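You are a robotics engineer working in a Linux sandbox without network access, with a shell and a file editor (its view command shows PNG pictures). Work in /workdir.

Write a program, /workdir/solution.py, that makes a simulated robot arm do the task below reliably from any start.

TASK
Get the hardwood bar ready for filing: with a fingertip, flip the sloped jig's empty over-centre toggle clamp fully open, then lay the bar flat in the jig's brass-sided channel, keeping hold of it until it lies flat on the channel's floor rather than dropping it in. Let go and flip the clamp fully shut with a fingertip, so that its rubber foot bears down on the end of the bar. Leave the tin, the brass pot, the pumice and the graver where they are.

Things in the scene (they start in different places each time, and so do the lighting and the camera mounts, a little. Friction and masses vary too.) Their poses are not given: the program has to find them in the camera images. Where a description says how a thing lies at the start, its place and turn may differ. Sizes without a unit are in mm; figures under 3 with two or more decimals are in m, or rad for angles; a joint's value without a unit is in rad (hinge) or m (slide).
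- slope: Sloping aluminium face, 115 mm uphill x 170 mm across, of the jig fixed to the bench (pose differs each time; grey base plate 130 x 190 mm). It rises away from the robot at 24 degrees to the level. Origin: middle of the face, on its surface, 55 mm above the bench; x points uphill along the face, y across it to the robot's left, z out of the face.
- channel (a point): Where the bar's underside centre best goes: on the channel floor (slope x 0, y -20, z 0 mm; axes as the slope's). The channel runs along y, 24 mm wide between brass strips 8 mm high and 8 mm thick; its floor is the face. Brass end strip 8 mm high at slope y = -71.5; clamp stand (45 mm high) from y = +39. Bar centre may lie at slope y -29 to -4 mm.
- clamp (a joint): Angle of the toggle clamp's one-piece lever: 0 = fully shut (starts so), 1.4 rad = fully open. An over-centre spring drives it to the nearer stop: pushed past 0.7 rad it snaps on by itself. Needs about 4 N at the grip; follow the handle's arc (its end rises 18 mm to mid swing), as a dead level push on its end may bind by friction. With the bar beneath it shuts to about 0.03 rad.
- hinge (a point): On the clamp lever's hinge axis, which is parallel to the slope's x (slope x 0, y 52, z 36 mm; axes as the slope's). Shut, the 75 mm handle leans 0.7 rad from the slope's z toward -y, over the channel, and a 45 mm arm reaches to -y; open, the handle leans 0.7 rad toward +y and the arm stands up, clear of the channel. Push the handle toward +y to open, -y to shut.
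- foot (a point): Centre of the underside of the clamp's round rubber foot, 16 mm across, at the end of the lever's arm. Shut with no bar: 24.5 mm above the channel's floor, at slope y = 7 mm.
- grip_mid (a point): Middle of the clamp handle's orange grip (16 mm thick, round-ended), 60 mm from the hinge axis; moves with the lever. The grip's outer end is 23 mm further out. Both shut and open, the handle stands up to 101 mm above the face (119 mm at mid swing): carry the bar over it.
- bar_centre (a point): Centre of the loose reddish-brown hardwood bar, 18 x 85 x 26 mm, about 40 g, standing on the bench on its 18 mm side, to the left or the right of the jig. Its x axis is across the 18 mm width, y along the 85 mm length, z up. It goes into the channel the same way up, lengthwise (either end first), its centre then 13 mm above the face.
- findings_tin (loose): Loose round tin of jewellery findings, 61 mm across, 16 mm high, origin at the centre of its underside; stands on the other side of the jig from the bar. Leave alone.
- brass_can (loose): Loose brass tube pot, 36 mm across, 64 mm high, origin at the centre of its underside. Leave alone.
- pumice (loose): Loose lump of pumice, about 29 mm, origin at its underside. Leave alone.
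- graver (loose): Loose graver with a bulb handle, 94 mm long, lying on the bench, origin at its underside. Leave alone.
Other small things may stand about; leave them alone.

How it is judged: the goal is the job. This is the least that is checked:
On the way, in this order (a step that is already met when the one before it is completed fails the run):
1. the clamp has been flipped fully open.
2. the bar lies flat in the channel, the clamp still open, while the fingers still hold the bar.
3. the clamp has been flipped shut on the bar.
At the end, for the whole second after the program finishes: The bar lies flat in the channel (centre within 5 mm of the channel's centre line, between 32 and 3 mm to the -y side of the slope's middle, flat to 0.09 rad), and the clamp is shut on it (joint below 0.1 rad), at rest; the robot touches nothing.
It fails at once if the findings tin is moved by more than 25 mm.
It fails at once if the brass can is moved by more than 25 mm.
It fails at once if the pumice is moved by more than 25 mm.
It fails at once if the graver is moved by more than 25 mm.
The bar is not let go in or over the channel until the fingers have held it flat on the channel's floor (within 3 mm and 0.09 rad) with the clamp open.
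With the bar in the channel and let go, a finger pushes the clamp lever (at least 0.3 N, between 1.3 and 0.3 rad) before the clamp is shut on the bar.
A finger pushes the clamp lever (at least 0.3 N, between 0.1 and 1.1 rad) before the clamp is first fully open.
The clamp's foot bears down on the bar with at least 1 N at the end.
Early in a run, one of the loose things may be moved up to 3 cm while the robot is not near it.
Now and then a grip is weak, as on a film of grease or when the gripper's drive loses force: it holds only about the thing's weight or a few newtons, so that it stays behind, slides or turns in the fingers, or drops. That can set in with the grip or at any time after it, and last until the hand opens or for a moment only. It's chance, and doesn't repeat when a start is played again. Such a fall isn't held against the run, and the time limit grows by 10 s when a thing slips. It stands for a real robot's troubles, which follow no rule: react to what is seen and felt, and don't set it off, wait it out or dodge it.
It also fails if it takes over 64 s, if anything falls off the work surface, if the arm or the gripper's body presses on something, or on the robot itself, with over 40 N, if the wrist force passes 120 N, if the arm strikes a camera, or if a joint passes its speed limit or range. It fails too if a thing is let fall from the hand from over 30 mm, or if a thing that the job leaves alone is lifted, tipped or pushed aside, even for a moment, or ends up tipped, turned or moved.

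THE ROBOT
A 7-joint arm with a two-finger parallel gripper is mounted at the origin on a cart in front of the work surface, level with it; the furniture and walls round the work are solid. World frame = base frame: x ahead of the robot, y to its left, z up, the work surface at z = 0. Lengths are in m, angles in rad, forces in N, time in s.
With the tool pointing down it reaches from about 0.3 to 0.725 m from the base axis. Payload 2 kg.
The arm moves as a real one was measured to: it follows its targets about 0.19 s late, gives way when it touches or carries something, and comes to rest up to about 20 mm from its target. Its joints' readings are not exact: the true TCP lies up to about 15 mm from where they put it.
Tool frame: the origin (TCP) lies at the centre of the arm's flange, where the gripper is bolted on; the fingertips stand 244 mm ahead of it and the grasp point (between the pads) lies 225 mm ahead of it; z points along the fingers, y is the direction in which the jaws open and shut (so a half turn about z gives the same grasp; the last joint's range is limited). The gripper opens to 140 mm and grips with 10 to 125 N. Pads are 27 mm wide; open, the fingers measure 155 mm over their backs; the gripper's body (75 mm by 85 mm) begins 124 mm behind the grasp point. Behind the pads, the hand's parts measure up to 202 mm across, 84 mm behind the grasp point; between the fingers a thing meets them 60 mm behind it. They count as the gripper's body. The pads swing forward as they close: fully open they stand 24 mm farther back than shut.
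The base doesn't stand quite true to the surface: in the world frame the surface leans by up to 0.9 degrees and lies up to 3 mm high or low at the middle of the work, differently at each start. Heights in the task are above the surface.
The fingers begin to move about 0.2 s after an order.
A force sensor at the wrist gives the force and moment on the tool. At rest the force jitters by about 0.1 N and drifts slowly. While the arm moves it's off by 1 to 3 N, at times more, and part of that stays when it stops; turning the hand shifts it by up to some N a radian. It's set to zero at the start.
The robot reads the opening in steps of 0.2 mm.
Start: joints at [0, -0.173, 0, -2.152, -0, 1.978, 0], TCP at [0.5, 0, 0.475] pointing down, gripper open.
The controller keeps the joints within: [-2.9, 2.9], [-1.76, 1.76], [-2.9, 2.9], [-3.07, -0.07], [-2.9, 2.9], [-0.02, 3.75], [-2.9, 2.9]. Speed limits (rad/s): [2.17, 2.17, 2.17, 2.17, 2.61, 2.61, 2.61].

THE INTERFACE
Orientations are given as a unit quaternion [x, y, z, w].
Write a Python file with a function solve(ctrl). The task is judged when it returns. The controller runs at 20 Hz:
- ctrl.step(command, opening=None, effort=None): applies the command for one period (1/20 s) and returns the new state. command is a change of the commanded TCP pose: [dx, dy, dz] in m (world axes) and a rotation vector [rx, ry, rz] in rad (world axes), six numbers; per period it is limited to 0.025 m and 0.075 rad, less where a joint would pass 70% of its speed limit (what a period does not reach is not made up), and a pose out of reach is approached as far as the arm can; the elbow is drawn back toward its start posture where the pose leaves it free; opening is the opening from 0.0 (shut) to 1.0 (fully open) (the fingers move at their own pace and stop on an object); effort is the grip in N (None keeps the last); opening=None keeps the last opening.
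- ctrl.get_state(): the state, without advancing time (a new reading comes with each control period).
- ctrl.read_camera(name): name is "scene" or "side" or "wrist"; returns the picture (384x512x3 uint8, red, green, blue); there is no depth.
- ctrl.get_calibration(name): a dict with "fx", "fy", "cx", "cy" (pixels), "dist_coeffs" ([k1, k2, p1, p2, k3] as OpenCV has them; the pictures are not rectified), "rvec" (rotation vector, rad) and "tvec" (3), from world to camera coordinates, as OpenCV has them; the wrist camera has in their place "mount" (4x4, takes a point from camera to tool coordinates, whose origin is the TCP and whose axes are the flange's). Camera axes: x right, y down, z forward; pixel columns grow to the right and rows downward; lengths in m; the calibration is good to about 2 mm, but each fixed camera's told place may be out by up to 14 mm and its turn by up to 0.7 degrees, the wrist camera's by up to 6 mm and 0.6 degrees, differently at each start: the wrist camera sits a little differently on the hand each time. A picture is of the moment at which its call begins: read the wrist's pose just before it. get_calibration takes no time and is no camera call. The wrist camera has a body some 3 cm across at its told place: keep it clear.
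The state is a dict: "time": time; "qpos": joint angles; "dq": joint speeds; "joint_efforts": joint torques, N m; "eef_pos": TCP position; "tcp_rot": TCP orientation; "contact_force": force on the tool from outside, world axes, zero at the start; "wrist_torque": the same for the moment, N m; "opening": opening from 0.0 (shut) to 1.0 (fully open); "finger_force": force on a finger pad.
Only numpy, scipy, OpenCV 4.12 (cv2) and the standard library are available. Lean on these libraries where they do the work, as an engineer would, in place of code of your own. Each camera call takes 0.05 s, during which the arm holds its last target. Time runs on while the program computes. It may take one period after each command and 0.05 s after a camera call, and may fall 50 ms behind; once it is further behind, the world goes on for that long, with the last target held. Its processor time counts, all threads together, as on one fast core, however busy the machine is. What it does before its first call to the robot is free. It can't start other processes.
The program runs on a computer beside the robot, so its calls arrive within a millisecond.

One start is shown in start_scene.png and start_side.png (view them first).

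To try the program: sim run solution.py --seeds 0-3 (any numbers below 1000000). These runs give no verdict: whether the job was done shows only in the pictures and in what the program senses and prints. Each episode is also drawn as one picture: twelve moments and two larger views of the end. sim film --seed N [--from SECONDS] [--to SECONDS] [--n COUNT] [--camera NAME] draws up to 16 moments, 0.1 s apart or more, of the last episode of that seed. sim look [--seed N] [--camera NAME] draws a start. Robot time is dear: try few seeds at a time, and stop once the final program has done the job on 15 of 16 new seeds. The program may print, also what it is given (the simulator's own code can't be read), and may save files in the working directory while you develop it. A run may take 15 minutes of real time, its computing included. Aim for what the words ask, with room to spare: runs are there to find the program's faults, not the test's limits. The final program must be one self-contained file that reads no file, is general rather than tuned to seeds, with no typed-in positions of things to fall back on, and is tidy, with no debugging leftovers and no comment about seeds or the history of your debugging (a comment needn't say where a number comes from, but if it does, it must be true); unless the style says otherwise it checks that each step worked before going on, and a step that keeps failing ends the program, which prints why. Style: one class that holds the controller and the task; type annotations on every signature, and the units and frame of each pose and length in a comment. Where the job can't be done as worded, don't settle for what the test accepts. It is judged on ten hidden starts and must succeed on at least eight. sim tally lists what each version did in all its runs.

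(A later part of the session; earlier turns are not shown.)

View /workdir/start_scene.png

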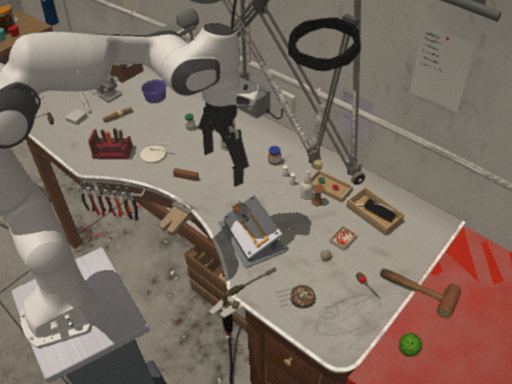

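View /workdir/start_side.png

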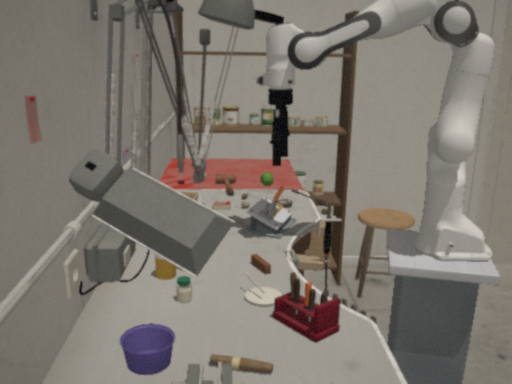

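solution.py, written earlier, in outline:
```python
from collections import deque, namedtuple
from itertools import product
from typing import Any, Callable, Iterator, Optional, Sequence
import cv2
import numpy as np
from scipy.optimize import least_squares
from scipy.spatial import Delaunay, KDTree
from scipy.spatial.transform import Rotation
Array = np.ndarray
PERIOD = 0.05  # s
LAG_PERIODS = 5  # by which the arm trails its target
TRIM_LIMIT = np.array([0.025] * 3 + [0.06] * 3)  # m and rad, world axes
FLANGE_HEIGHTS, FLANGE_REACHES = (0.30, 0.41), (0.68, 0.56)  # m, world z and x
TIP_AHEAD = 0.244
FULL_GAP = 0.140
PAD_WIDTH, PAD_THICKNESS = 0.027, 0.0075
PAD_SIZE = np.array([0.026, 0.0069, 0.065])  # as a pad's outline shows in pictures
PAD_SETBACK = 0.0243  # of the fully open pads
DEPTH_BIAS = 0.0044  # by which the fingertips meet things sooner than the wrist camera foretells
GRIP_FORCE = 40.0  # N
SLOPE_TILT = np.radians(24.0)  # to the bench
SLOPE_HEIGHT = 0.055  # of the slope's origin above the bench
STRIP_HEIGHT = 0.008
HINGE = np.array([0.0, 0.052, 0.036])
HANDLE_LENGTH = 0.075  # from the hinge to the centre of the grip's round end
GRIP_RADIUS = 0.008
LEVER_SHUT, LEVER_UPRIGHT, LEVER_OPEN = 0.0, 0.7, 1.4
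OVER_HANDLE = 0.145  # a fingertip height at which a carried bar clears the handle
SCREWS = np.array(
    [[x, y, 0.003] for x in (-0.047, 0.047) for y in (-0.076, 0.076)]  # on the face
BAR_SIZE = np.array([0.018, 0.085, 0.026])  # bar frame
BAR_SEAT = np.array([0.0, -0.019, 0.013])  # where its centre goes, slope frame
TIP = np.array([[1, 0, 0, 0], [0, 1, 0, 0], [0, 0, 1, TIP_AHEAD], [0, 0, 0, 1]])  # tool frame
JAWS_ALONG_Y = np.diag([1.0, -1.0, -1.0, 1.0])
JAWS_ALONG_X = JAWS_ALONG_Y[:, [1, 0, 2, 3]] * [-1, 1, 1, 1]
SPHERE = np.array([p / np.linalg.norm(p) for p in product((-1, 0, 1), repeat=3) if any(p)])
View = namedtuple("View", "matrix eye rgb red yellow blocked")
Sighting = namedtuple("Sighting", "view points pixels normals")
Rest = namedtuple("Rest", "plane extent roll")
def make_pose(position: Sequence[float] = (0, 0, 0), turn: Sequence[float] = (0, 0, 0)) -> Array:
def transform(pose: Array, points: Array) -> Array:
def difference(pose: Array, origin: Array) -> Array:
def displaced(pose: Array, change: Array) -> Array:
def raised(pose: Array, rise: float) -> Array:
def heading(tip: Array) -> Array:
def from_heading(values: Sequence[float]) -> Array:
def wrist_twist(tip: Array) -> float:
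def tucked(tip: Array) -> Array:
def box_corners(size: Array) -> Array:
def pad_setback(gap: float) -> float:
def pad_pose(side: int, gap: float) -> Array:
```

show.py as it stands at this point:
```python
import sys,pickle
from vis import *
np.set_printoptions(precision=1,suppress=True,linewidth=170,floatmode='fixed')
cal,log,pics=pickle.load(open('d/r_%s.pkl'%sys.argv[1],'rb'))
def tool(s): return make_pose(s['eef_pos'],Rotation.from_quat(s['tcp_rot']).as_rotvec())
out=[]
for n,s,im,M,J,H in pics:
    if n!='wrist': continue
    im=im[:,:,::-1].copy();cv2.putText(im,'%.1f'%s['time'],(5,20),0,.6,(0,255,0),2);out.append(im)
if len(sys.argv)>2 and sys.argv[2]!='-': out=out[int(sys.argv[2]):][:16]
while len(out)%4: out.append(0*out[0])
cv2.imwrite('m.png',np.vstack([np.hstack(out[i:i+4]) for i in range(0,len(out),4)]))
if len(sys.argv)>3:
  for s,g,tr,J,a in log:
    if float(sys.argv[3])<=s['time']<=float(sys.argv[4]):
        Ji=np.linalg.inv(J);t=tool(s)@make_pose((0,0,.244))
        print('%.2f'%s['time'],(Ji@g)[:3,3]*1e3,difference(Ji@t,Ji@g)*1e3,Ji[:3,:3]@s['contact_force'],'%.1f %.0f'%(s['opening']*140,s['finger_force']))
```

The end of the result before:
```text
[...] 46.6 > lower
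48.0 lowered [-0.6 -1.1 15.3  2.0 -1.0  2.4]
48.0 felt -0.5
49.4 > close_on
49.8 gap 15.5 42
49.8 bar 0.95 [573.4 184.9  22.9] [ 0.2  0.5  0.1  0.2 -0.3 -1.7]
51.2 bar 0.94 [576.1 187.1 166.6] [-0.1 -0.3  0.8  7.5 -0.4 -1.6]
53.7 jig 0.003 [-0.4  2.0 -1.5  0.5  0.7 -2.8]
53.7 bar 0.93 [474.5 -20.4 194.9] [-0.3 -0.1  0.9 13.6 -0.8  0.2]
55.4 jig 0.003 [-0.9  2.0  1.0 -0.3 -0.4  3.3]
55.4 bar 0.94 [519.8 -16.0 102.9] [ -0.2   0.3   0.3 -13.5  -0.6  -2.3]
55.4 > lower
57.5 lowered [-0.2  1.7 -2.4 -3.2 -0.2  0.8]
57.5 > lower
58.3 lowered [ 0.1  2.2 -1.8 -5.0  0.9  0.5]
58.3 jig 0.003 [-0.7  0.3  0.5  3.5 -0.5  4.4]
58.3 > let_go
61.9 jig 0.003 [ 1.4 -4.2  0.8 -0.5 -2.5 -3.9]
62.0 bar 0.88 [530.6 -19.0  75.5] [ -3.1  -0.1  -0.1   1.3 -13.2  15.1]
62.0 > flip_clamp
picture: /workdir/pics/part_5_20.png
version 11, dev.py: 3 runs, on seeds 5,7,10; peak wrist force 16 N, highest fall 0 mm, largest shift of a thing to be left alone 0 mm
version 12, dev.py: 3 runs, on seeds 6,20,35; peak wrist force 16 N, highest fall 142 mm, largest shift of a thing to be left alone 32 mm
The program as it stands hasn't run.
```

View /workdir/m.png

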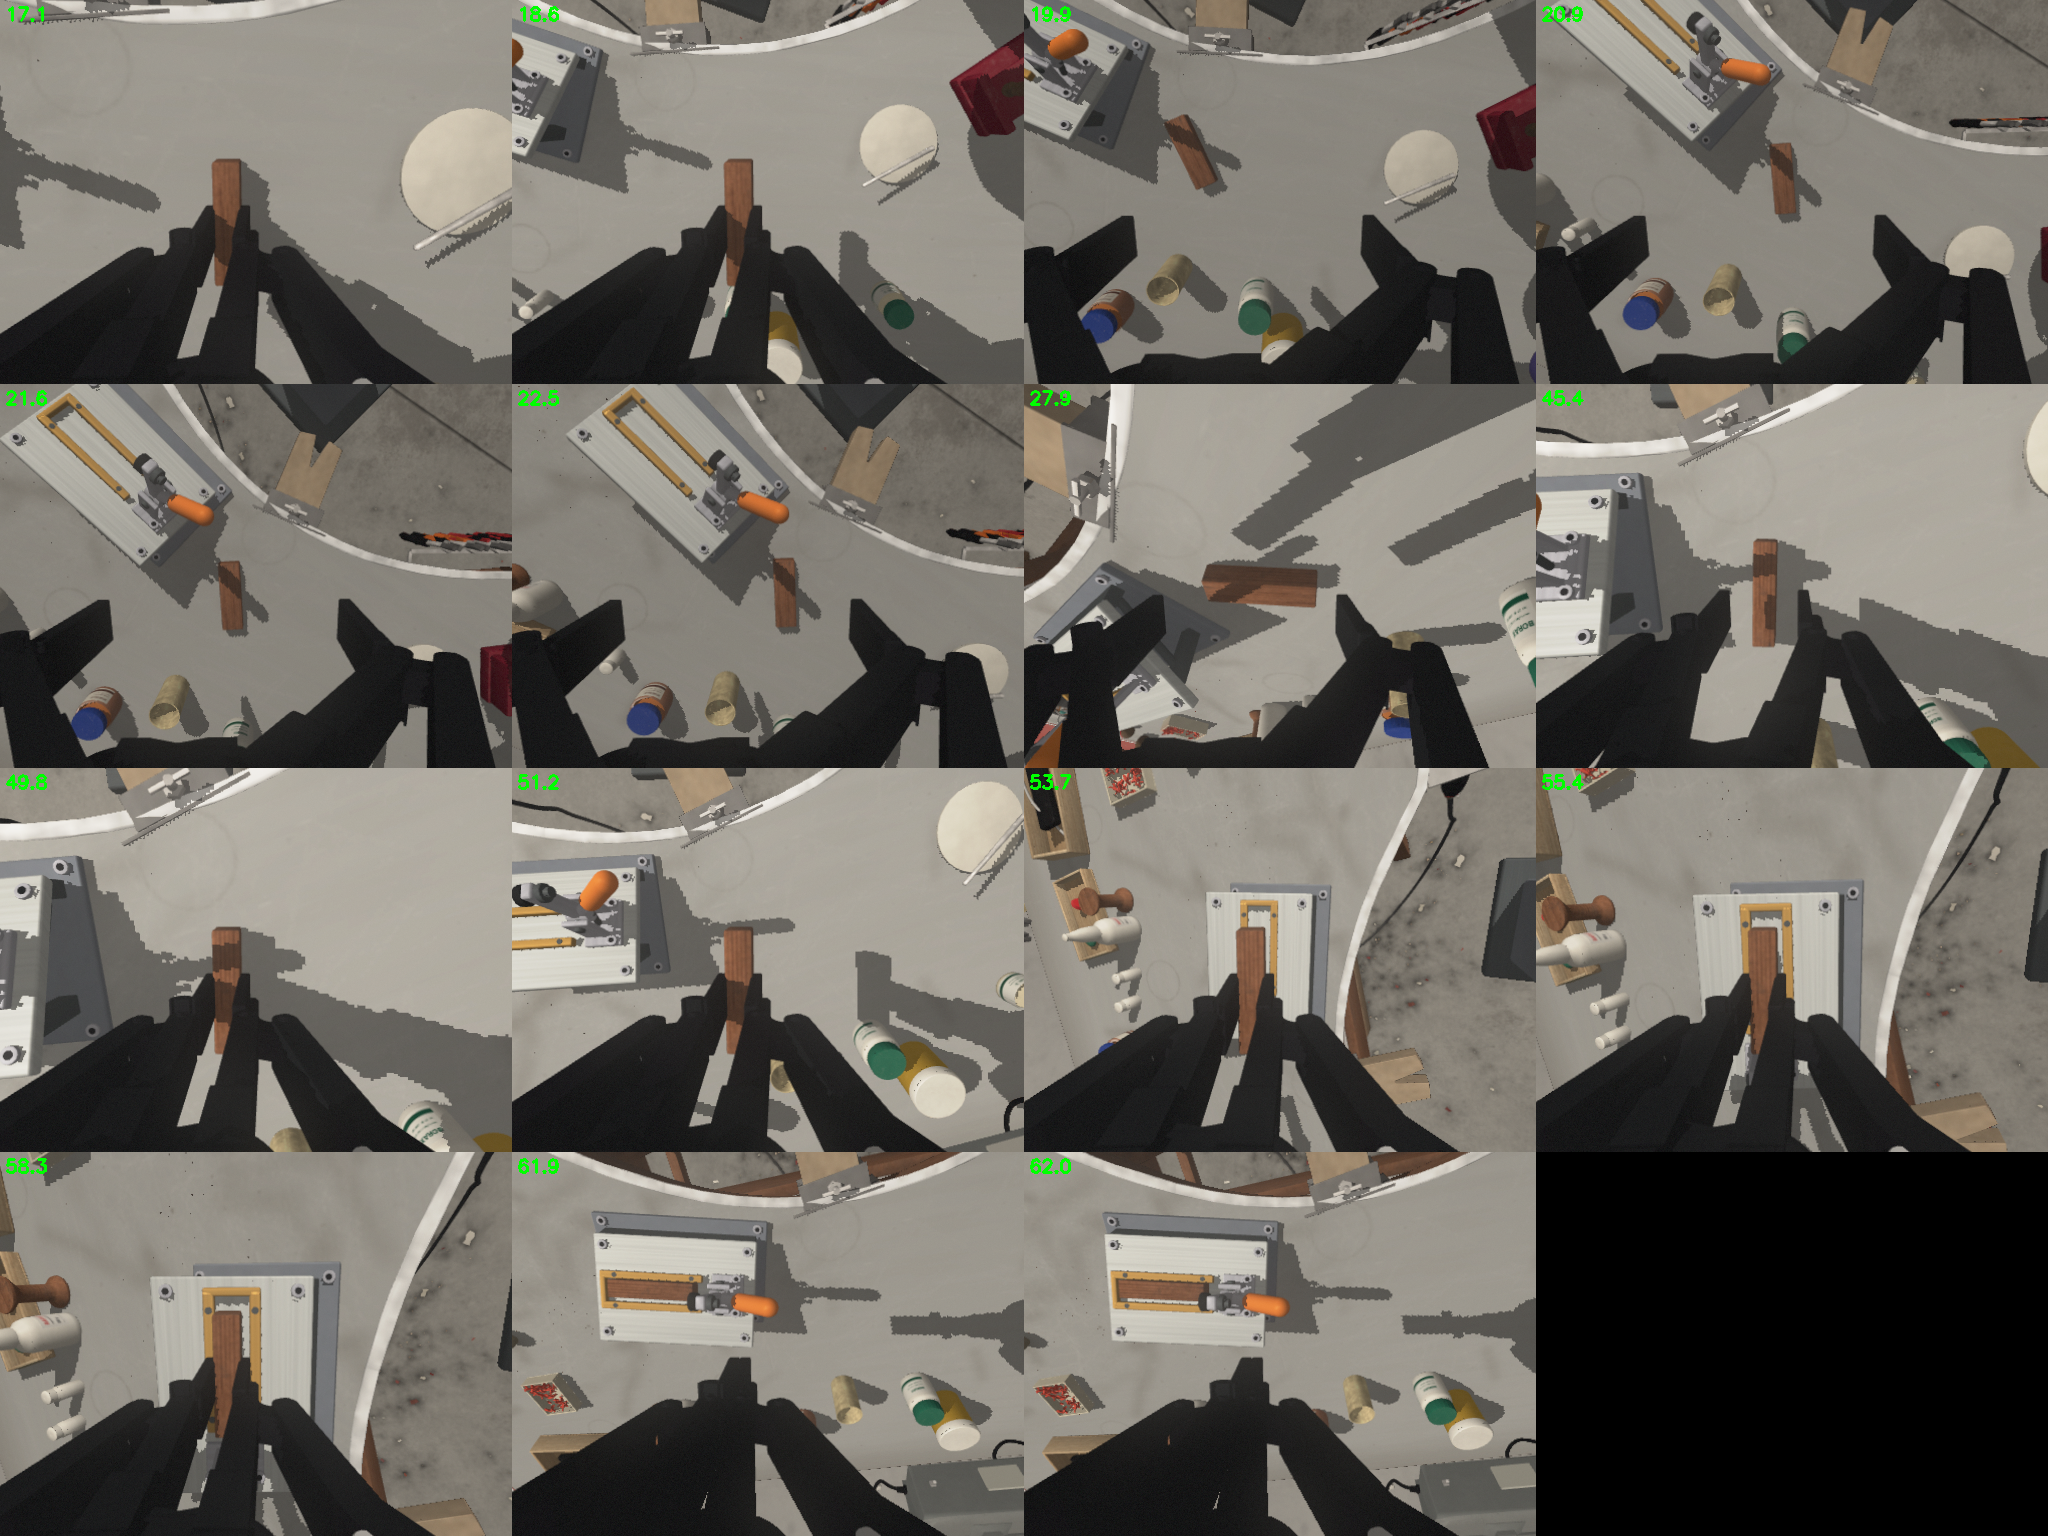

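```bash
cd /workdir && python3 show.py 1793 8; cp m.png m6.png; python3 show.py 7459 9; grep -v plan d/l_1793.txt | sed -n 12,40p
```

View /workdir/m6.png

View /workdir/m.png

```text
16.5 > close_on
17.0 gap 15.5 42
17.0 bar 0.95 [552.2 282.2  27.4] [-0.1 -1.1 -0.0  0.4  0.4  0.0]
18.3 INJECT [559.4 280.2 163.2]
18.4 bar 0.95 [560.0 280.4 181.2] [ 0.1 -0.1  0.5 12.0  0.9 -2.4]
18.9 > find_bar
22.2 bar 0.93 [631.6 253.5  25.8] [  0.6  -1.7   0.4   0.2   0.5 -52.6]
22.2 bar 0.69 [629.6 252.4  31.0] [ -9.6   1.9   0.9   0.1   0.1 -96.7]
22.2 bar 0.95 [631.2 253.1  28.0] [-0.2  0.5  2.2 69.0 50.9 -1.5]
22.2 bar 0.68 [629.9 251.5  31.7] [  -0.6    0.0   -1.0 -100.9  -10.3   -1.0]
22.2 > pick_up
25.8 bar 0.94 [629.9 252.0  25.9] [-0.5  2.2  0.1  0.0  0.5  8.8]
26.8 > lower
28.3 lowered [ 0.1  0.0 15.1  0.4  1.1  0.0]
28.3 felt -0.3
29.7 > close_on
30.1 gap 15.5 42
30.1 bar 0.96 [630.1 252.3  27.6] [-0.2 -1.4  0.1  0.1  0.5  2.3]
31.6 bar 0.94 [634.6 256.5 187.8] [ 0.2  0.2  1.4 27.9  1.0 -1.2]
33.1 jig 0.003 [-0.3  2.2 -1.1  0.0  0.8 -0.8]
33.1 bar 0.94 [543.9 -34.4 195.6] [ 0.2 -0.1  0.9 22.9  1.0  0.2]
34.8 jig 0.003 [-0.8  2.0  0.6 -0.2  2.9  3.1]
34.8 bar 0.93 [584.7 -31.7 107.7] [ 0.4 -0.2  1.1 18.5  0.8 -1.5]
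34.8 > lower
37.0 lowered [-0.0  1.9 -1.5 -3.3  0.3  0.5]
37.0 > lower
37.9 lowered [ 0.1  2.3 -1.2 -5.1  1.3  0.8]
37.9 jig 0.003 [-0.4 -0.0  0.6  0.1  2.7  0.6]
37.9 > let_go
```

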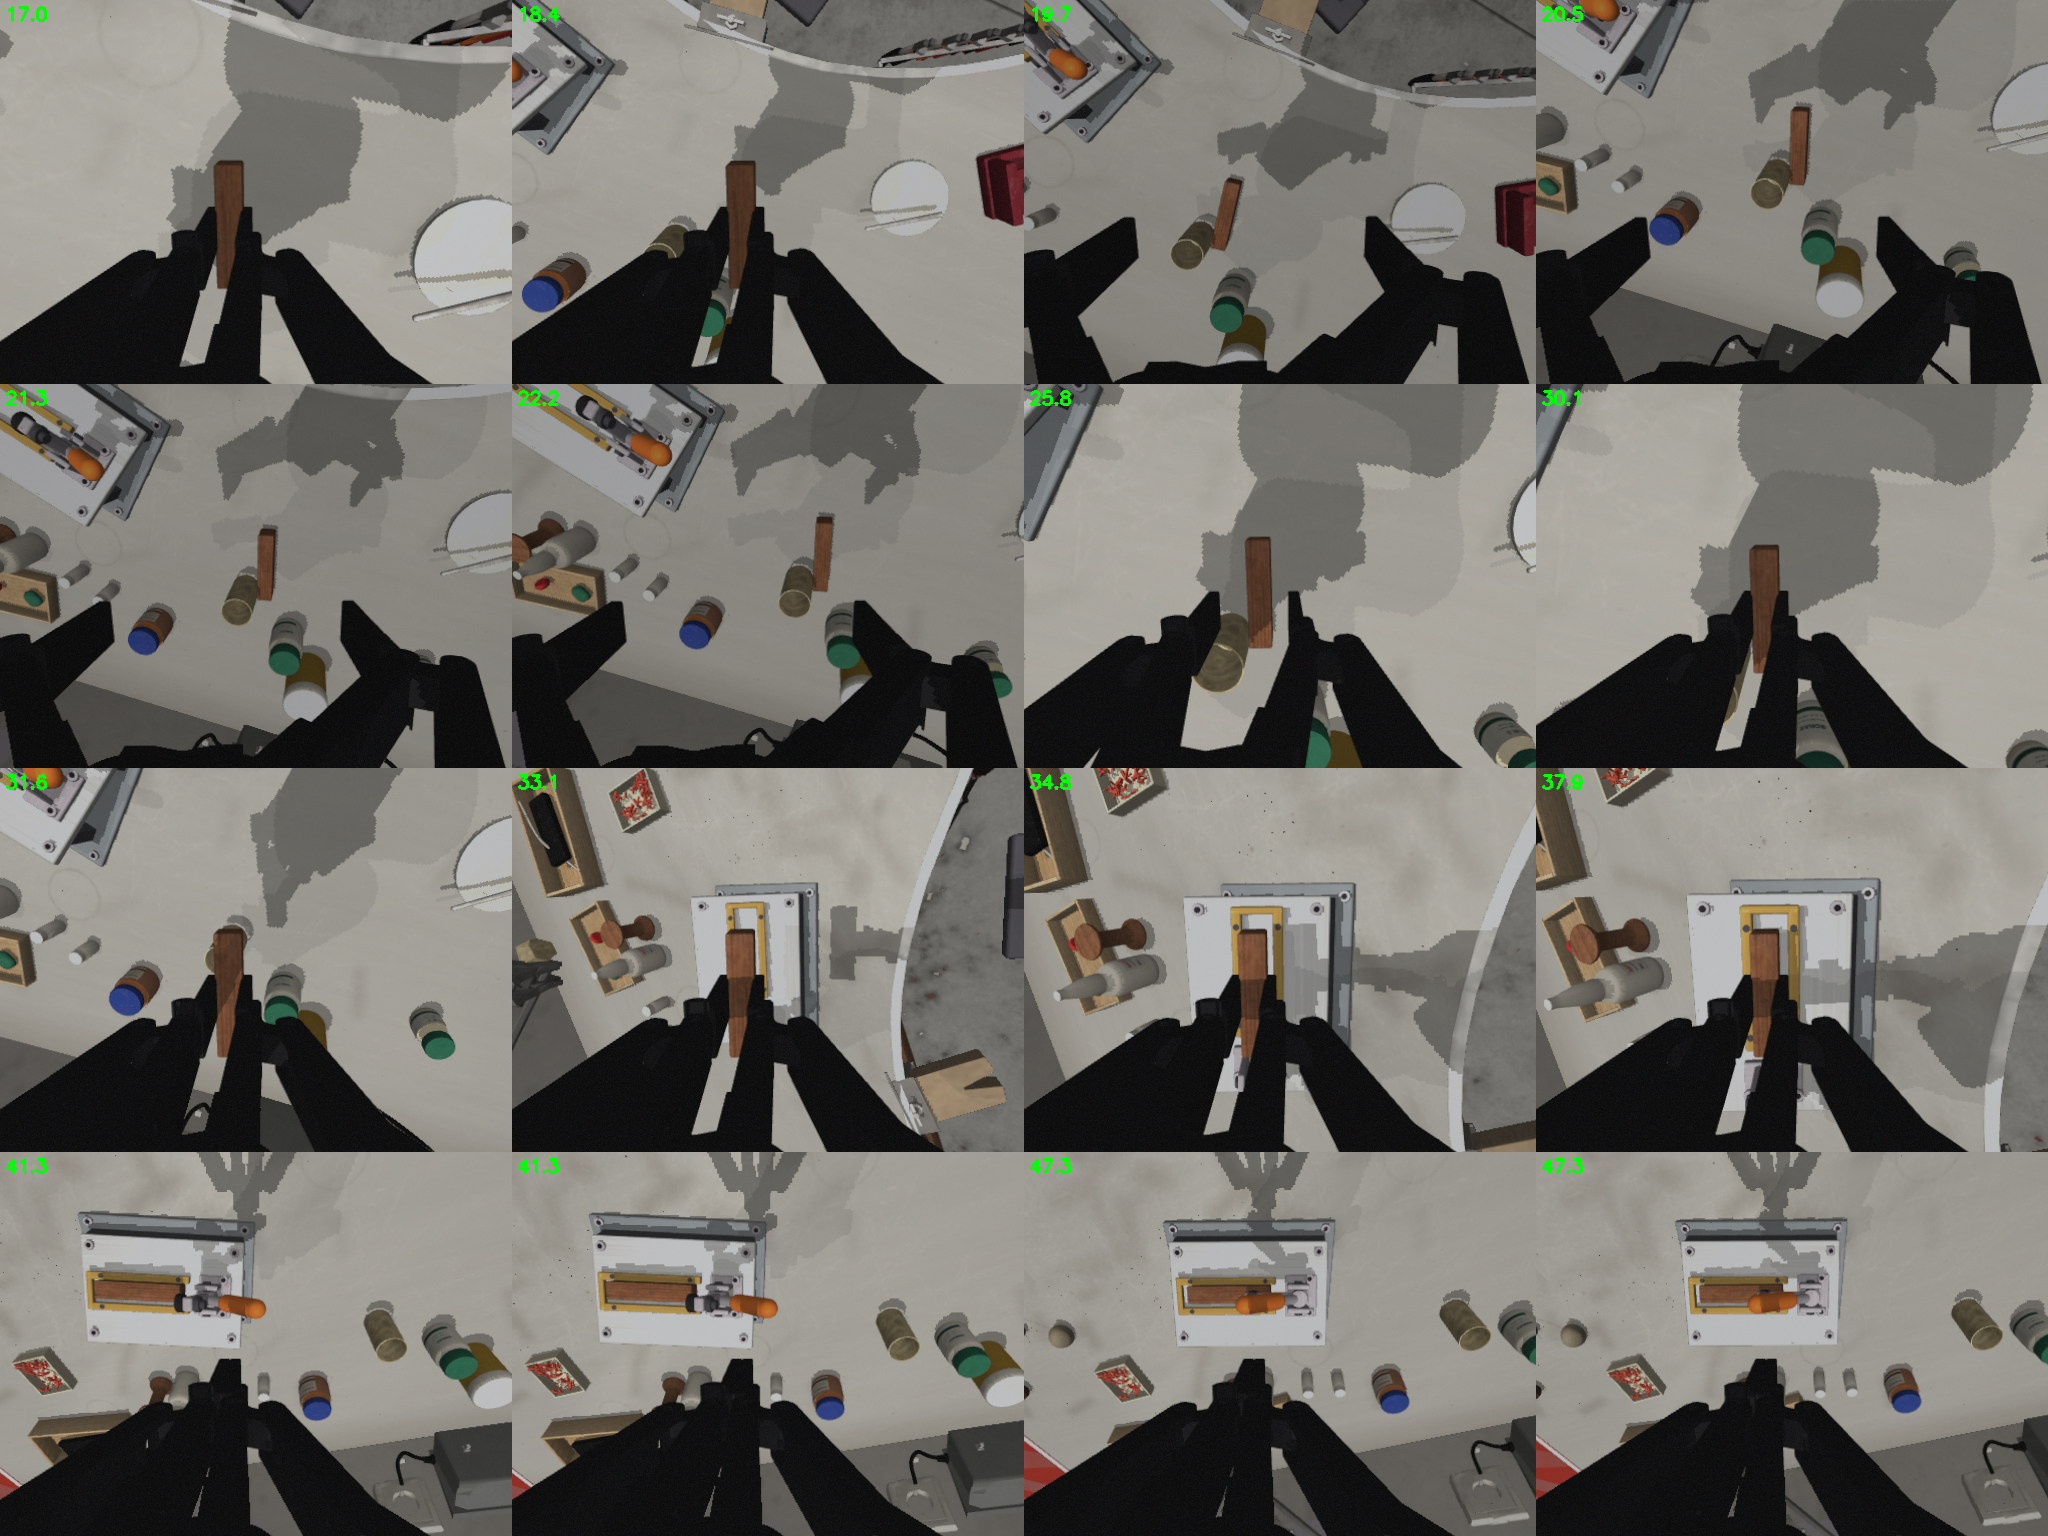

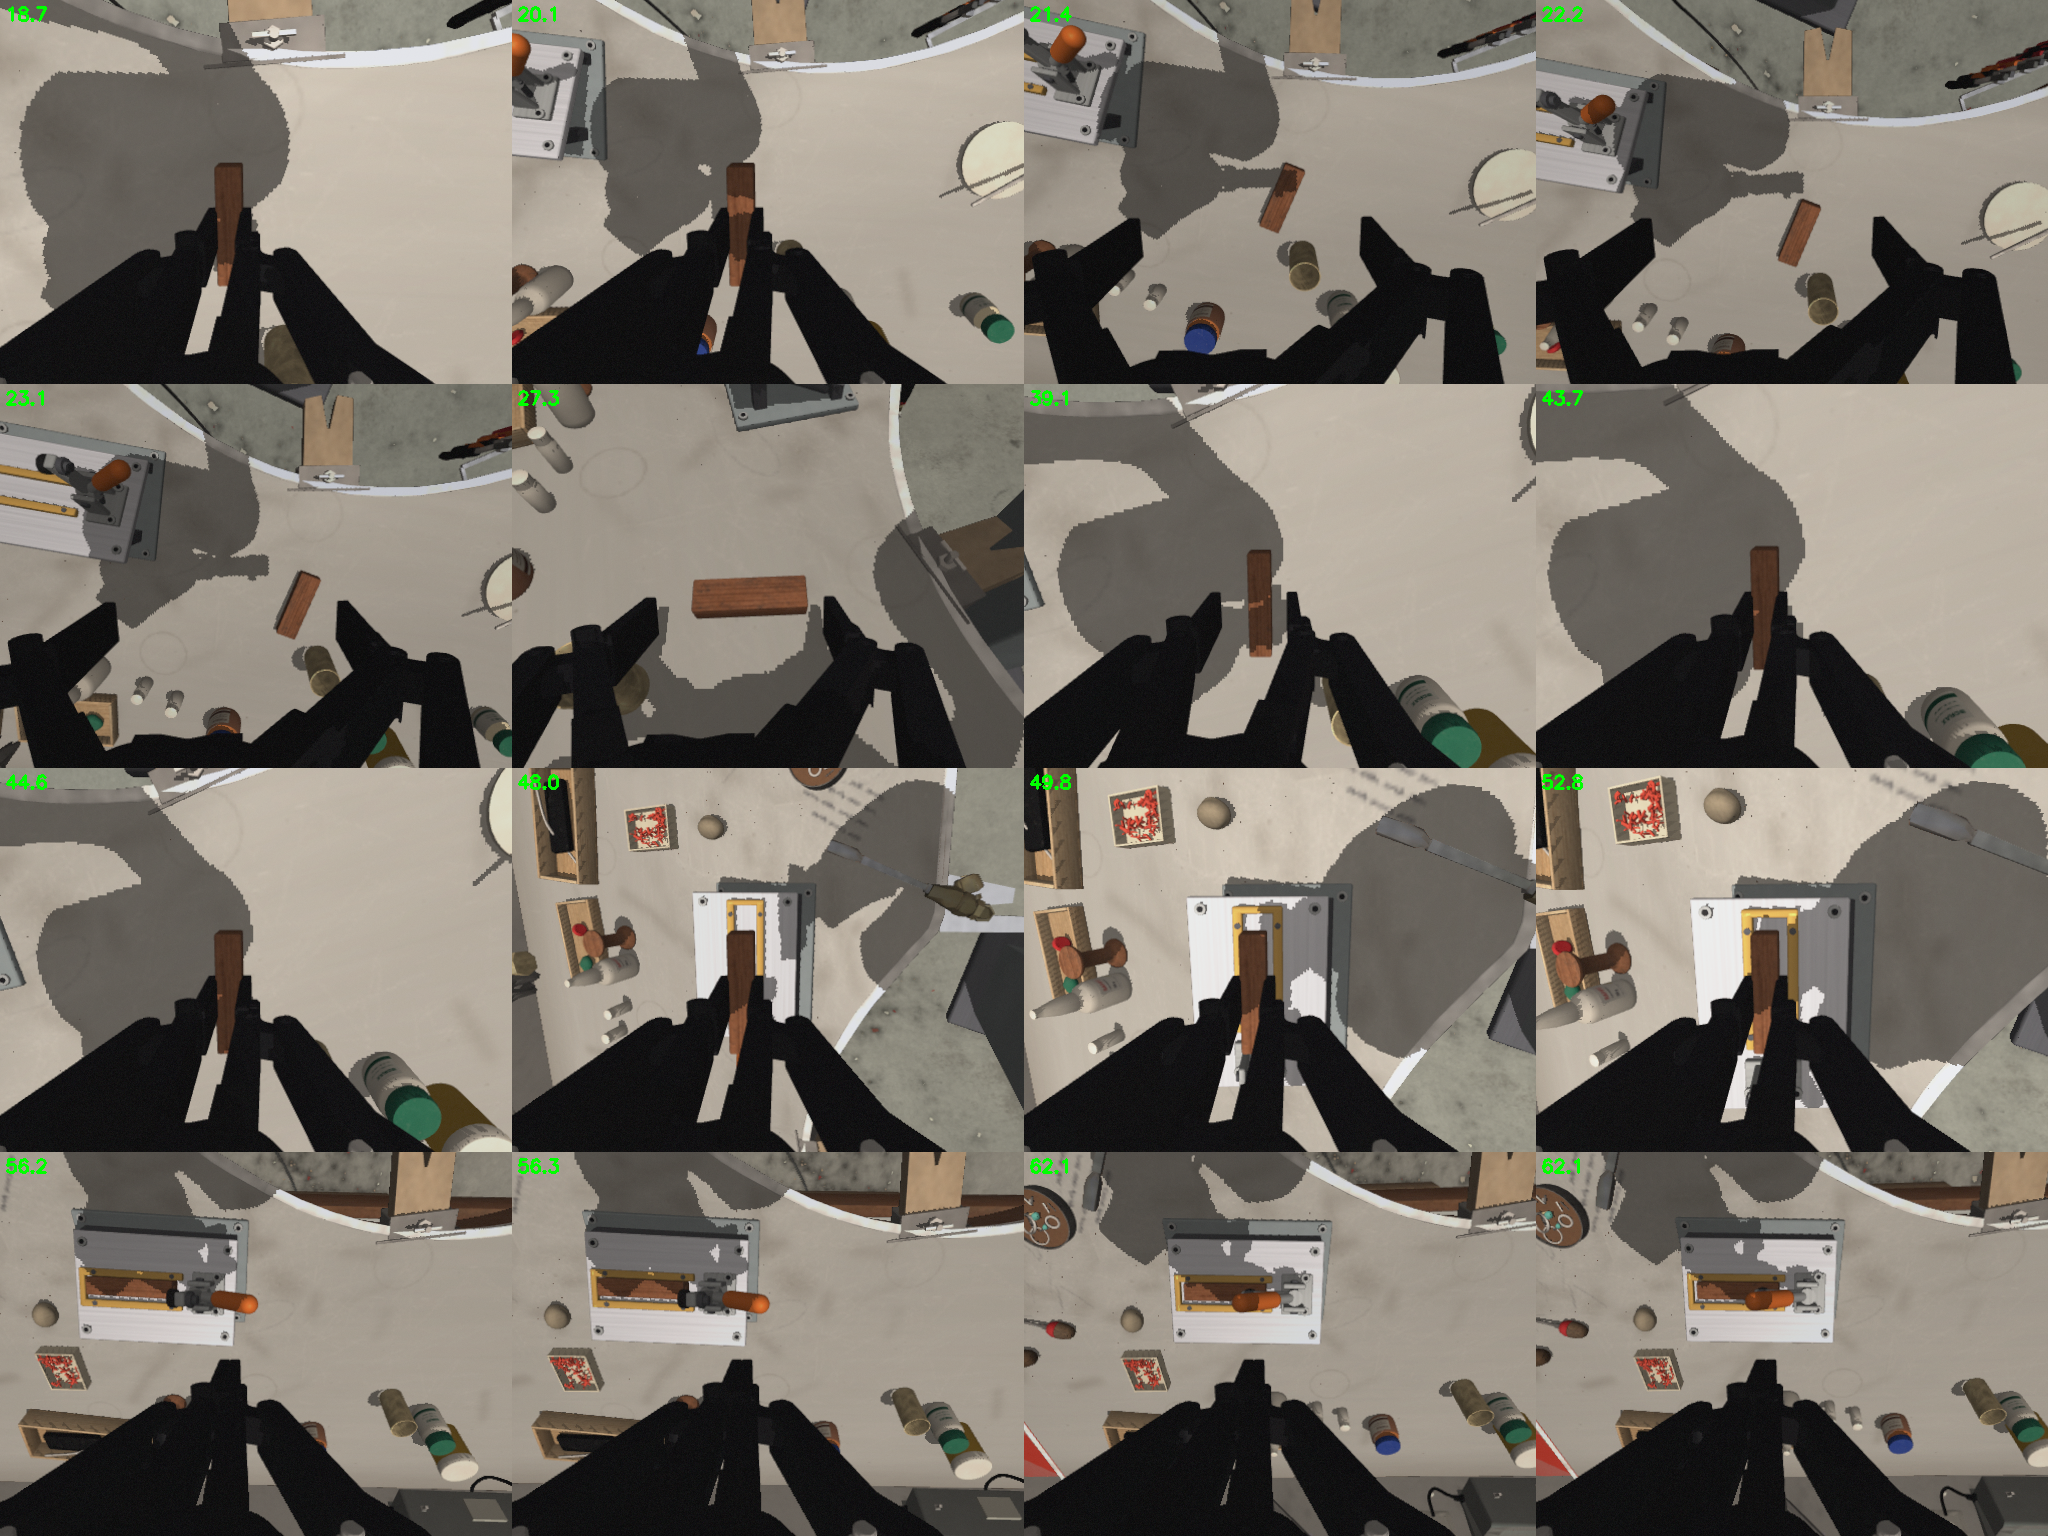

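```bash
cd /workdir && cat > pot.py <<'EOF'
import sys,pickle
from solution import *
np.set_printoptions(precision=1,suppress=True,linewidth=170,floatmode='fixed')
def tool(s): return make_pose(s['eef_pos'],Rotation.from_quat(s['tcp_rot']).as_rotvec())
for key,items in (('7459',[(21.4,(280,274)),(22.2,(287,308)),(23.1,(300,296)),(56.2,(403,270))]),('1793',[(19.7,(163,253)),(20.5,(231,193)),(41.3,(391,193)),(47.3,(450,184))])):
    cal,log,pics=pickle.load(open('d/r_%s.pkl'%key,'rb'))
    for t,px in items:
        n,s,im,M,J,H=min([p for p in pics if p[0]=='wrist'],key=lambda p:abs(p[1]['time']-t))
        v=make_view(im,cal['wrist'],tool(s)@make_pose((0,0,-DEPTH_BIAS))@M)
        l=cal['wrist'];K=np.array([[l['fx'],0,l['cx']],[0,l['fy'],l['cy']],[0,0,1]])
        u=cv2.undistortPoints(np.array([[px]],float),K,np.array(l['dist_coeffs']),P=K)[0,0]
        print(key,t,cast(v,u,make_pose((0,0,J[2,3]-.055+.064)))*1e3)
EOF
python3 pot.py; grep -v plan d/l_7459.txt | sed -n 12,45p; sim film --seed 35 --from 25 --to 40 --n 16 --camera side
```

```text
7459 21.4 [657.2 241.9  73.4]
7459 22.2 [656.9 241.8  73.4]
7459 23.1 [667.6 214.5  73.4]
7459 56.2 [678.1 251.0  72.5]
1793 19.7 [678.2 243.8  76.4]
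1793 20.5 [677.0 247.6  76.4]
1793 41.3 [676.3 241.8  76.4]
1793 47.3 [679.4 242.3  76.2]
18.2 > close_on
18.7 gap 15.5 42
18.7 bar 0.97 [567.2 173.2  25.8] [-0.1 -0.8  0.2 -0.1  0.3 -0.6]
20.0 INJECT [575.3 171.4 160.0]
20.1 bar 0.96 [574.5 171.5 178.7] [ 0.1  0.1  0.9  9.3  0.8 -1.6]
20.6 > find_bar
23.1 bar 0.95 [600.5 187.7  13.8] [  4.6  -2.5   0.4  -0.2  -0.2 -25.5]
23.1 bar 0.79 [601.1 188.2  10.8] [  1.3  -4.3 -11.6  -0.0   0.1 -94.9]
23.1 bar 0.96 [599.2 187.1  18.7] [ -5.0   1.2  -0.6 -23.2 -77.1  90.3]
23.1 bar 0.95 [599.8 187.6  13.1] [  -0.8    1.2    2.3 -276.3  301.0    9.8]
23.1 > stand_up
27.3 bar 0.94 [595.9 194.1  22.3] [ -8.7   4.4   6.4  -0.3   0.1 -21.3]
28.2 > close_on
28.7 gap 82.1 42
33.5 > lower
34.7 lowered [ 4.2  2.9 -6.2 -2.7  7.9 -1.3]
34.7 > let_go
35.9 > pick_up
39.1 bar 0.94 [609.1 186.7  24.5] [-1.4 -6.6 -0.0  0.0  0.3 -1.4]
40.1 > lower
41.4 lowered [ 1.7 -0.2 15.0 -0.9  1.4  3.7]
41.4 felt -0.2
43.2 > close_on
43.7 gap 15.5 42
43.7 bar 0.96 [608.8 186.5  25.8] [-0.3 -0.9 -0.0  0.1  0.2 -2.1]
44.6 bar 0.95 [602.1 188.4  73.1] [ 0.0 -0.1  0.1  9.1  0.6 -0.3]
48.0 jig 0.003 [ 0.1  1.7 -2.4  0.2  0.4 -0.7]
48.0 bar 0.94 [ 509.2 -136.7  190.1] [ -0.2  -0.3  -1.6 -20.3   0.8   0.9]
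49.8 jig 0.003 [ 0.4  2.5  1.7 -0.1  1.5  3.0]
49.8 bar 0.92 [ 551.4 -125.4  105.2] [ 0.0 -0.1  1.7  9.4  0.2  1.5]
49.8 > lower
52.0 lowered [-0.8  1.6 -0.5 -4.2 -1.2  0.4]
52.0 > lower
52.8 lowered [ -1.1   2.8   0.0 -12.0  -1.1   0.9]
picture: /workdir/pics/part_6_35.png
```

View /workdir/pics/part_6_35.png

```bash
cd /workdir && cat obs2.py; python3 - <<'EOF'
import pickle,numpy as np
from solution import *
np.set_printoptions(precision=1,suppress=True,linewidth=170,floatmode='fixed')
cal,log,pics=pickle.load(open('d/r_7459.pkl','rb'))
for s,g,tr,J,a in log[::4]:
    if 23<s['time']<40:
        t=make_pose(s['eef_pos'],Rotation.from_quat(s['tcp_rot']).as_rotvec())@TIP
        print('%.1f'%s['time'],t[:3,3]*1e3,t[:3,1].round(2),t[:3,2].round(2),difference(t,g)[:3]*1e3,np.array(s['contact_force']),'%.0f'%(s['opening']*140))
EOF
```

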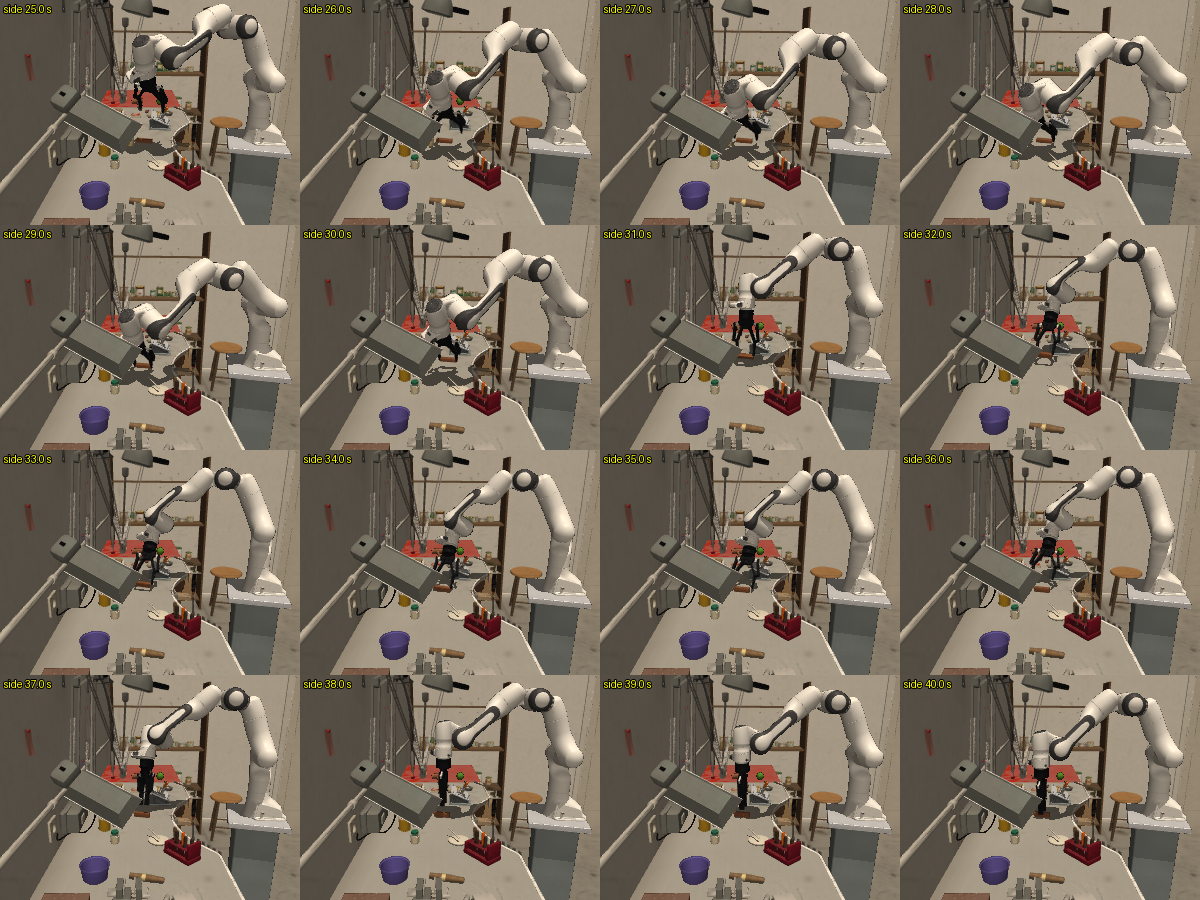

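```text
exec(open('obs.py').read().replace("V=V[:3]","V=V[-3:]").replace("np.r_[b[:2,3],JJ[2,3]-.055]","b,JJ[2,3]-.055").replace("&(box_distance(transform(np.linalg.inv(b),P),BAR_SIZE/2)>.014)",""))
23.7 [568.0 103.0 196.5] [ 0.4 -0.9  0.0] [ 0.1 -0.0 -1.0] [-4.3 -3.2 -0.4] [0.0 0.0 0.2] 140
23.9 [567.8 104.2 196.4] [ 0.4 -0.9  0.0] [ 0.1 -0.0 -1.0] [-3.5 -9.2 -0.4] [ 0.7 -0.6 -0.6] 130
24.1 [568.2 110.9 195.6] [ 0.5 -0.9  0.1] [ 0.1 -0.1 -1.0] [ -1.5 -16.8  -1.2] [ 0.3 -1.3  0.2] 111
24.3 [563.8 127.9 194.6] [ 0.6 -0.8  0.1] [ 0.1 -0.1 -1.0] [ -3.6 -18.5  -2.2] [0.2 0.2 0.1] 111
24.5 [558.0 148.9 194.0] [ 0.8 -0.6  0.2] [ 0.1 -0.3 -1.0] [ -6.8 -17.4  -2.9] [0.6 0.5 0.8] 111
24.7 [553.5 168.8 193.0] [ 0.9 -0.4  0.2] [ 0.0 -0.4 -0.9] [ -9.1 -16.1  -3.8] [0.5 1.5 0.4] 111
24.9 [551.0 186.6 191.3] [ 1.0 -0.2  0.2] [ 0.0 -0.5 -0.9] [ -9.9 -12.7  -5.5] [ 0.5  2.3 -0.4] 111
25.1 [550.0 201.3 188.4] [ 1.0 -0.1  0.1] [ 0.0 -0.6 -0.8] [-9.9 -5.1 -8.4] [ 0.7  2.1 -0.5] 111
25.3 [550.7 210.7 184.6] [ 1.0 -0.0  0.0] [ 0.0 -0.6 -0.8] [-9.2  4.0 -0.9] [ 0.5  2.6 -0.9] 111
25.5 [552.1 208.0 176.2] [ 1.0 -0.0  0.0] [ 0.0 -0.6 -0.8] [-7.8  1.2 29.4] [-0.0  1.9  0.9] 111
25.7 [556.0 206.5 145.5] [1.0 0.0 0.0] [ 0.0 -0.6 -0.8] [-3.9 -0.2 43.1] [1.0 1.4 0.8] 111
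25.9 [557.5 204.9  99.2] [ 1.0  0.0 -0.0] [ 0.0 -0.6 -0.8] [-2.4 -1.9 24.0] [ 0.2  2.1 -1.3] 111
26.1 [557.6 202.8  70.8] [ 1.0  0.0 -0.0] [ 0.0 -0.6 -0.8] [-2.3 -4.0 -2.9] [ 0.9  1.5 -1.6] 111
26.3 [558.8 203.6  68.7] [1.0 0.0 0.0] [ 0.0 -0.6 -0.8] [-1.1 -3.2 10.1] [ 0.5  1.7 -0.3] 111
26.5 [559.7 206.4  61.4] [1.0 0.0 0.0] [ 0.0 -0.6 -0.8] [-0.2 -0.4 22.8] [0.5 2.0 0.2] 111
26.7 [559.0 205.6  43.0] [1.0 0.0 0.0] [ 0.0 -0.6 -0.8] [-11.3  -1.1   5.7] [ 0.4  1.8 -0.7] 111
26.9 [565.6 202.2  36.7] [1.0 0.0 0.0] [ 0.0 -0.6 -0.8] [-29.2  -4.6  -0.6] [-0.6  1.1 -1.5] 111
27.1 [588.6 203.7  37.6] [ 1.0 -0.0  0.1] [ 0.0 -0.6 -0.8] [-11.3  -3.1   0.3] [0.9 2.1 0.4] 111
27.3 [599.2 206.3  34.3] [ 1.0 -0.0  0.1] [ 0.0 -0.6 -0.8] [-0.8 -0.4 -3.0] [0.2 1.9 0.9] 111
27.5 [601.0 207.7  34.3] [ 1.0 -0.0  0.1] [ 0.0 -0.6 -0.8] [ 1.7  3.3 -0.2] [0.3 1.6 0.3] 111
27.7 [600.7 206.2  32.8] [ 1.0 -0.0  0.0] [ 0.0 -0.6 -0.8] [3.2 8.9 6.6] [0.2 1.9 0.1] 111
27.9 [599.4 200.0  26.9] [ 1.0 -0.0  0.0] [ 0.0 -0.6 -0.8] [3.3 7.9 7.1] [ 0.3  1.5 -0.5] 111
28.1 [597.0 193.1  21.7] [ 1.0 -0.0  0.0] [ 0.0 -0.6 -0.8] [1.0 1.4 2.2] [ 0.6  1.5 -0.4] 111
28.3 [596.7 192.3  20.7] [ 1.0 -0.0  0.0] [ 0.0 -0.6 -0.8] [0.7 0.6 1.2] [ 0.3  1.2 -0.4] 111
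28.5 [597.0 192.8  20.9] [ 1.0 -0.0  0.0] [ 0.0 -0.6 -0.8] [1.0 1.0 1.5] [0.4 1.9 2.7] 89
28.7 [597.6 193.2  22.0] [ 1.0 -0.0  0.0] [ 0.0 -0.6 -0.8] [1.4 0.6 1.5] [0.6 1.8 0.3] 82
28.9 [597.1 193.7  22.0] [ 1.0 -0.0  0.0] [ 0.0 -0.6 -0.8] [ -2.1 -10.0 -11.7] [ 0.4  1.1 -0.5] 82
29.1 [599.8 203.2  26.0] [1.0 0.0 0.0] [ 0.0 -0.6 -0.8] [  5.0  -3.5 -11.3] [ 0.7  1.5 -0.5] 82
29.3 [598.9 210.8  29.0] [1.0 0.0 0.0] [ 0.0 -0.6 -0.8] [28.6  4.0 -8.3] [ 2.2  2.2 -0.8] 82
29.5 [581.0 212.6  30.8] [1.0 0.0 0.0] [ 0.0 -0.6 -0.8] [21.1  5.8 -7.8] [ 0.6  2.1 -0.9] 82
29.7 [567.0 212.1  37.7] [1.0 0.0 0.0] [ 0.0 -0.6 -0.8] [  7.1   5.4 -20.8] [-0.2  2.1 -1.7] 82
29.9 [567.3 210.8  55.5] [1.0 0.0 0.0] [ 0.0 -0.6 -0.8] [  7.4   4.0 -18.3] [ 0.6  2.2 -0.9] 82
30.1 [566.9 209.8  72.6] [1.0 0.0 0.0] [ 0.0 -0.6 -0.8] [ 5.1  4.8 -1.2] [ 0.5  2.1 -0.5] 82
30.3 [564.9 209.7  72.3] [ 1.0 -0.0  0.0] [ 0.0 -0.6 -0.8] [-1.7  9.3 -1.5] [-0.3  3.2 -1.0] 82
30.5 [574.4 206.9  66.2] [ 1.0 -0.0  0.0] [ 0.0 -0.5 -0.9] [ 1.1 12.8 -7.6] [-0.2  3.1 -1.1] 82
30.7 [585.5 194.8  66.8] [ 1.0 -0.0  0.0] [ 0.0 -0.2 -1.0] [ 4.7  8.0 -7.0] [ 0.7  0.6 -0.3] 82
30.9 [588.6 184.1  69.1] [ 1.0 -0.0 -0.0] [-0.0  0.1 -1.0] [ 0.3  4.5 -4.7] [ 0.5 -0.2  0.5] 82
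31.1 [589.7 174.9  69.9] [ 1.0 -0.0 -0.0] [-0.0  0.3 -0.9] [-5.1  1.3 -3.9] [ 1.3 -0.4 -0.8] 82
31.3 [593.7 163.3  70.4] [ 1.0 -0.0  0.0] [ 0.0  0.5 -0.9] [-5.1 -6.3 -3.4] [ 0.8 -0.8 -0.8] 82
31.5 [591.3 156.3  67.0] [ 1.0 -0.0  0.0] [ 0.0  0.6 -0.8] [ -8.6 -12.3  -6.7] [ 0.2 -1.5 -1.3] 82
31.7 [591.7 157.5  64.9] [ 1.0 -0.0  0.0] [ 0.0  0.6 -0.8] [ -8.2 -11.1  -8.9] [ 0.6 -1.4 -1.3] 82
31.9 [594.2 166.4  68.9] [ 1.0 -0.0  0.0] [ 0.0  0.6 -0.8] [-5.7 -2.2 -4.8] [ 0.1 -0.2 -1.3] 82
32.1 [597.1 170.5  73.0] [1.0 0.0 0.0] [ 0.0  0.6 -0.8] [-2.8  1.9  8.9] [ 0.7 -0.1 -0.3] 82
32.3 [596.7 170.4  66.3] [1.0 0.0 0.0] [ 0.0  0.6 -0.8] [-3.2  1.8 21.7] [ 0.7 -0.4  0.6] 82
32.5 [592.0 171.0  49.3] [1.0 0.0 0.0] [-0.0  0.6 -0.8] [-8.0  2.4  6.0] [ 0.4 -0.6 -0.9] 82
32.7 [593.2 171.3  43.8] [1.0 0.0 0.0] [-0.0  0.6 -0.8] [-6.7  2.7  0.5] [ 0.6 -0.9 -1.2] 82
32.9 [597.9 171.4  45.2] [1.0 0.0 0.0] [ 0.0  0.6 -0.8] [-2.0  2.7  1.9] [-0.0 -0.6 -0.8] 82
33.1 [601.4 170.9  45.4] [1.0 0.0 0.0] [ 0.0  0.6 -0.8] [1.5 1.1 3.6] [ 0.1 -0.7 -0.9] 82
33.3 [603.5 171.7  44.7] [1.0 0.0 0.0] [ 0.0  0.6 -0.8] [ 3.3 -4.2 10.5] [ 0.3 -0.5 -0.3] 82
33.5 [603.5 176.6  37.6] [1.0 0.0 0.0] [ 0.0  0.6 -0.8] [ 3.2 -3.3  8.3] [ 0.3 -0.5 -0.7] 82
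33.7 [602.2 181.1  29.9] [1.0 0.0 0.0] [ 0.0  0.6 -0.8] [ 1.9 -1.1  3.3] [ 0.3 -0.6 -1.1] 82
33.9 [602.2 182.8  26.4] [1.0 0.0 0.0] [ 0.0  0.6 -0.8] [ 1.8 -1.7  2.7] [ 0.6 -0.4 -0.4] 82
34.1 [602.5 184.2  24.5] [1.0 0.0 0.0] [ 0.0  0.6 -0.8] [ 2.0 -2.5  3.6] [ 0.5 -1.0  1.3] 82
34.3 [602.8 186.3  24.5] [1.0 0.0 0.0] [ 0.0  0.6 -0.8] [ 2.2 -2.7  6.3] [ 0.1 -1.2  1.6] 82
34.5 [603.2 189.0  24.3] [1.0 0.0 0.0] [ 0.0  0.6 -0.8] [2.7 2.0 3.6] [ 0.5 -1.6  3.6] 82
34.7 [603.3 189.4  24.4] [ 1.0 -0.0  0.0] [ 0.0  0.6 -0.8] [2.8 2.4 3.8] [ 0.8 -0.3  1.2] 82
34.9 [603.3 189.4  24.4] [ 1.0 -0.0  0.0] [ 0.0  0.6 -0.8] [2.8 2.4 3.7] [ 0.4 -0.6  1.0] 82
35.1 [603.3 188.5  21.9] [ 1.0 -0.0  0.0] [ 0.0  0.6 -0.8] [2.8 2.3 0.3] [ 0.5 -0.5 -0.4] 108
35.3 [603.7 187.2  21.5] [ 1.0 -0.0  0.0] [ 0.0  0.6 -0.8] [  3.6  12.7 -14.7] [ 0.4  0.2 -0.6] 108
35.5 [608.6 176.6  26.0] [ 1.0 -0.0  0.0] [ 0.0  0.6 -0.8] [  8.7   8.0 -18.6] [ 0.6 -0.8 -0.9] 108
35.7 [611.3 168.9  37.9] [ 1.0 -0.0  0.1] [ 0.1  0.6 -0.8] [ 11.3   0.3 -26.3] [ 0.5 -1.0 -0.5] 108
35.9 [610.5 170.0  57.8] [1.0 0.0 0.1] [ 0.0  0.6 -0.8] [ 10.5   1.3 -16.0] [ 0.1 -1.3 -0.7] 108
36.1 [610.7 169.9  72.4] [ 1.0 -0.0  0.1] [ 0.0  0.6 -0.8] [10.7  0.4 -1.8] [ 0.6 -0.8 -0.2] 98
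36.3 [606.8 168.5  71.7] [ 1.0 -0.1 -0.0] [ 0.0  0.6 -0.8] [ 6.5 -2.8 -3.5] [ 0.6 -1.1 -1.2] 48
36.5 [601.6 173.3  71.1] [ 1.0 -0.2 -0.1] [ 0.0  0.6 -0.8] [ 1.0 -0.4 -5.5] [ 0.6 -0.8 -1.0] 46
36.7 [600.6 178.0  72.2] [ 0.9 -0.3 -0.2] [-0.0  0.5 -0.9] [-0.4  1.4 -5.9] [ 1.0 -0.7 -0.3] 46
36.9 [598.5 181.6  73.4] [ 0.8 -0.5 -0.2] [-0.0  0.4 -0.9] [-2.9  2.0 -6.4] [ 1.4 -0.2 -0.6] 46
37.1 [595.2 183.6  73.9] [ 0.7 -0.7 -0.2] [-0.0  0.3 -0.9] [-6.6  1.2 -7.5] [ 0.0 -1.1 -0.4] 46
37.3 [595.8 185.6  75.2] [ 0.5 -0.9 -0.2] [-0.0  0.2 -1.0] [-6.3  0.6 -7.6] [ 0.2 -0.0 -0.7] 46
37.5 [598.8 189.2  78.5] [ 0.3 -0.9 -0.1] [ 0.0  0.1 -1.0] [-3.6  2.2 -5.4] [-0.0  0.1  0.2] 46
37.7 [598.2 191.8  81.8] [ 0.1 -1.0 -0.1] [ 0.0  0.1 -1.0] [-4.3  3.7 -2.7] [0.1 0.3 0.1] 46
37.9 [598.7 192.8  82.4] [ 0.1 -1.0 -0.0] [ 0.0  0.0 -1.0] [-3.9  4.6 -2.2] [-0.4  0.3 -0.2] 46
38.1 [599.8 191.0  81.5] [ 0.0 -1.0 -0.0] [ 0.0  0.0 -1.0] [-2.8  2.8  5.2] [-0.6 -0.3  0.1] 46
38.3 [599.0 188.5  74.7] [ 0.0 -1.0 -0.0] [ 0.0  0.0 -1.0] [-3.6  0.3 15.0] [-0.0  0.0  1.0] 46
38.5 [595.1 185.8  60.2] [-0.0 -1.0 -0.0] [-0.0  0.0 -1.0] [-7.5 -2.5  1.6] [-0.2  0.0 -1.0] 46
38.7 [596.6 185.1  56.2] [-0.0 -1.0 -0.0] [-0.0  0.0 -1.0] [-6.0 -3.1 -2.4] [-0.1 -0.4 -0.0] 46
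38.9 [600.0 185.1  58.6] [-0.0 -1.0 -0.0] [-0.0  0.0 -1.0] [-2.5 -3.1  0.0] [-0.3 -0.0 -0.2] 46
39.2 [602.0 185.9  60.2] [-0.0 -1.0  0.0] [-0.0 -0.0 -1.0] [-0.7 -2.3  1.9] [-0.1 -0.1 -0.1] 46
39.4 [601.7 186.7  59.4] [-0.0 -1.0  0.0] [-0.0 -0.0 -1.0] [-1.9 -1.3  6.2] [ 0.0  0.2 -0.1] 46
39.6 [602.5 187.1  54.7] [-0.0 -1.0  0.0] [-0.0 -0.0 -1.0] [-2.8 -0.5 10.6] [0.1 0.4 0.0] 46
39.8 [604.1 187.2  45.0] [-0.0 -1.0  0.0] [-0.0 -0.0 -1.0] [-3.2  0.0 10.8] [ 0.1 -0.3  0.6] 46
40.0 [605.6 187.2  34.0] [-0.0 -1.0  0.0] [-0.0 -0.0 -1.0] [-3.1  0.4  7.4] [0.3 0.1 0.3] 46
```

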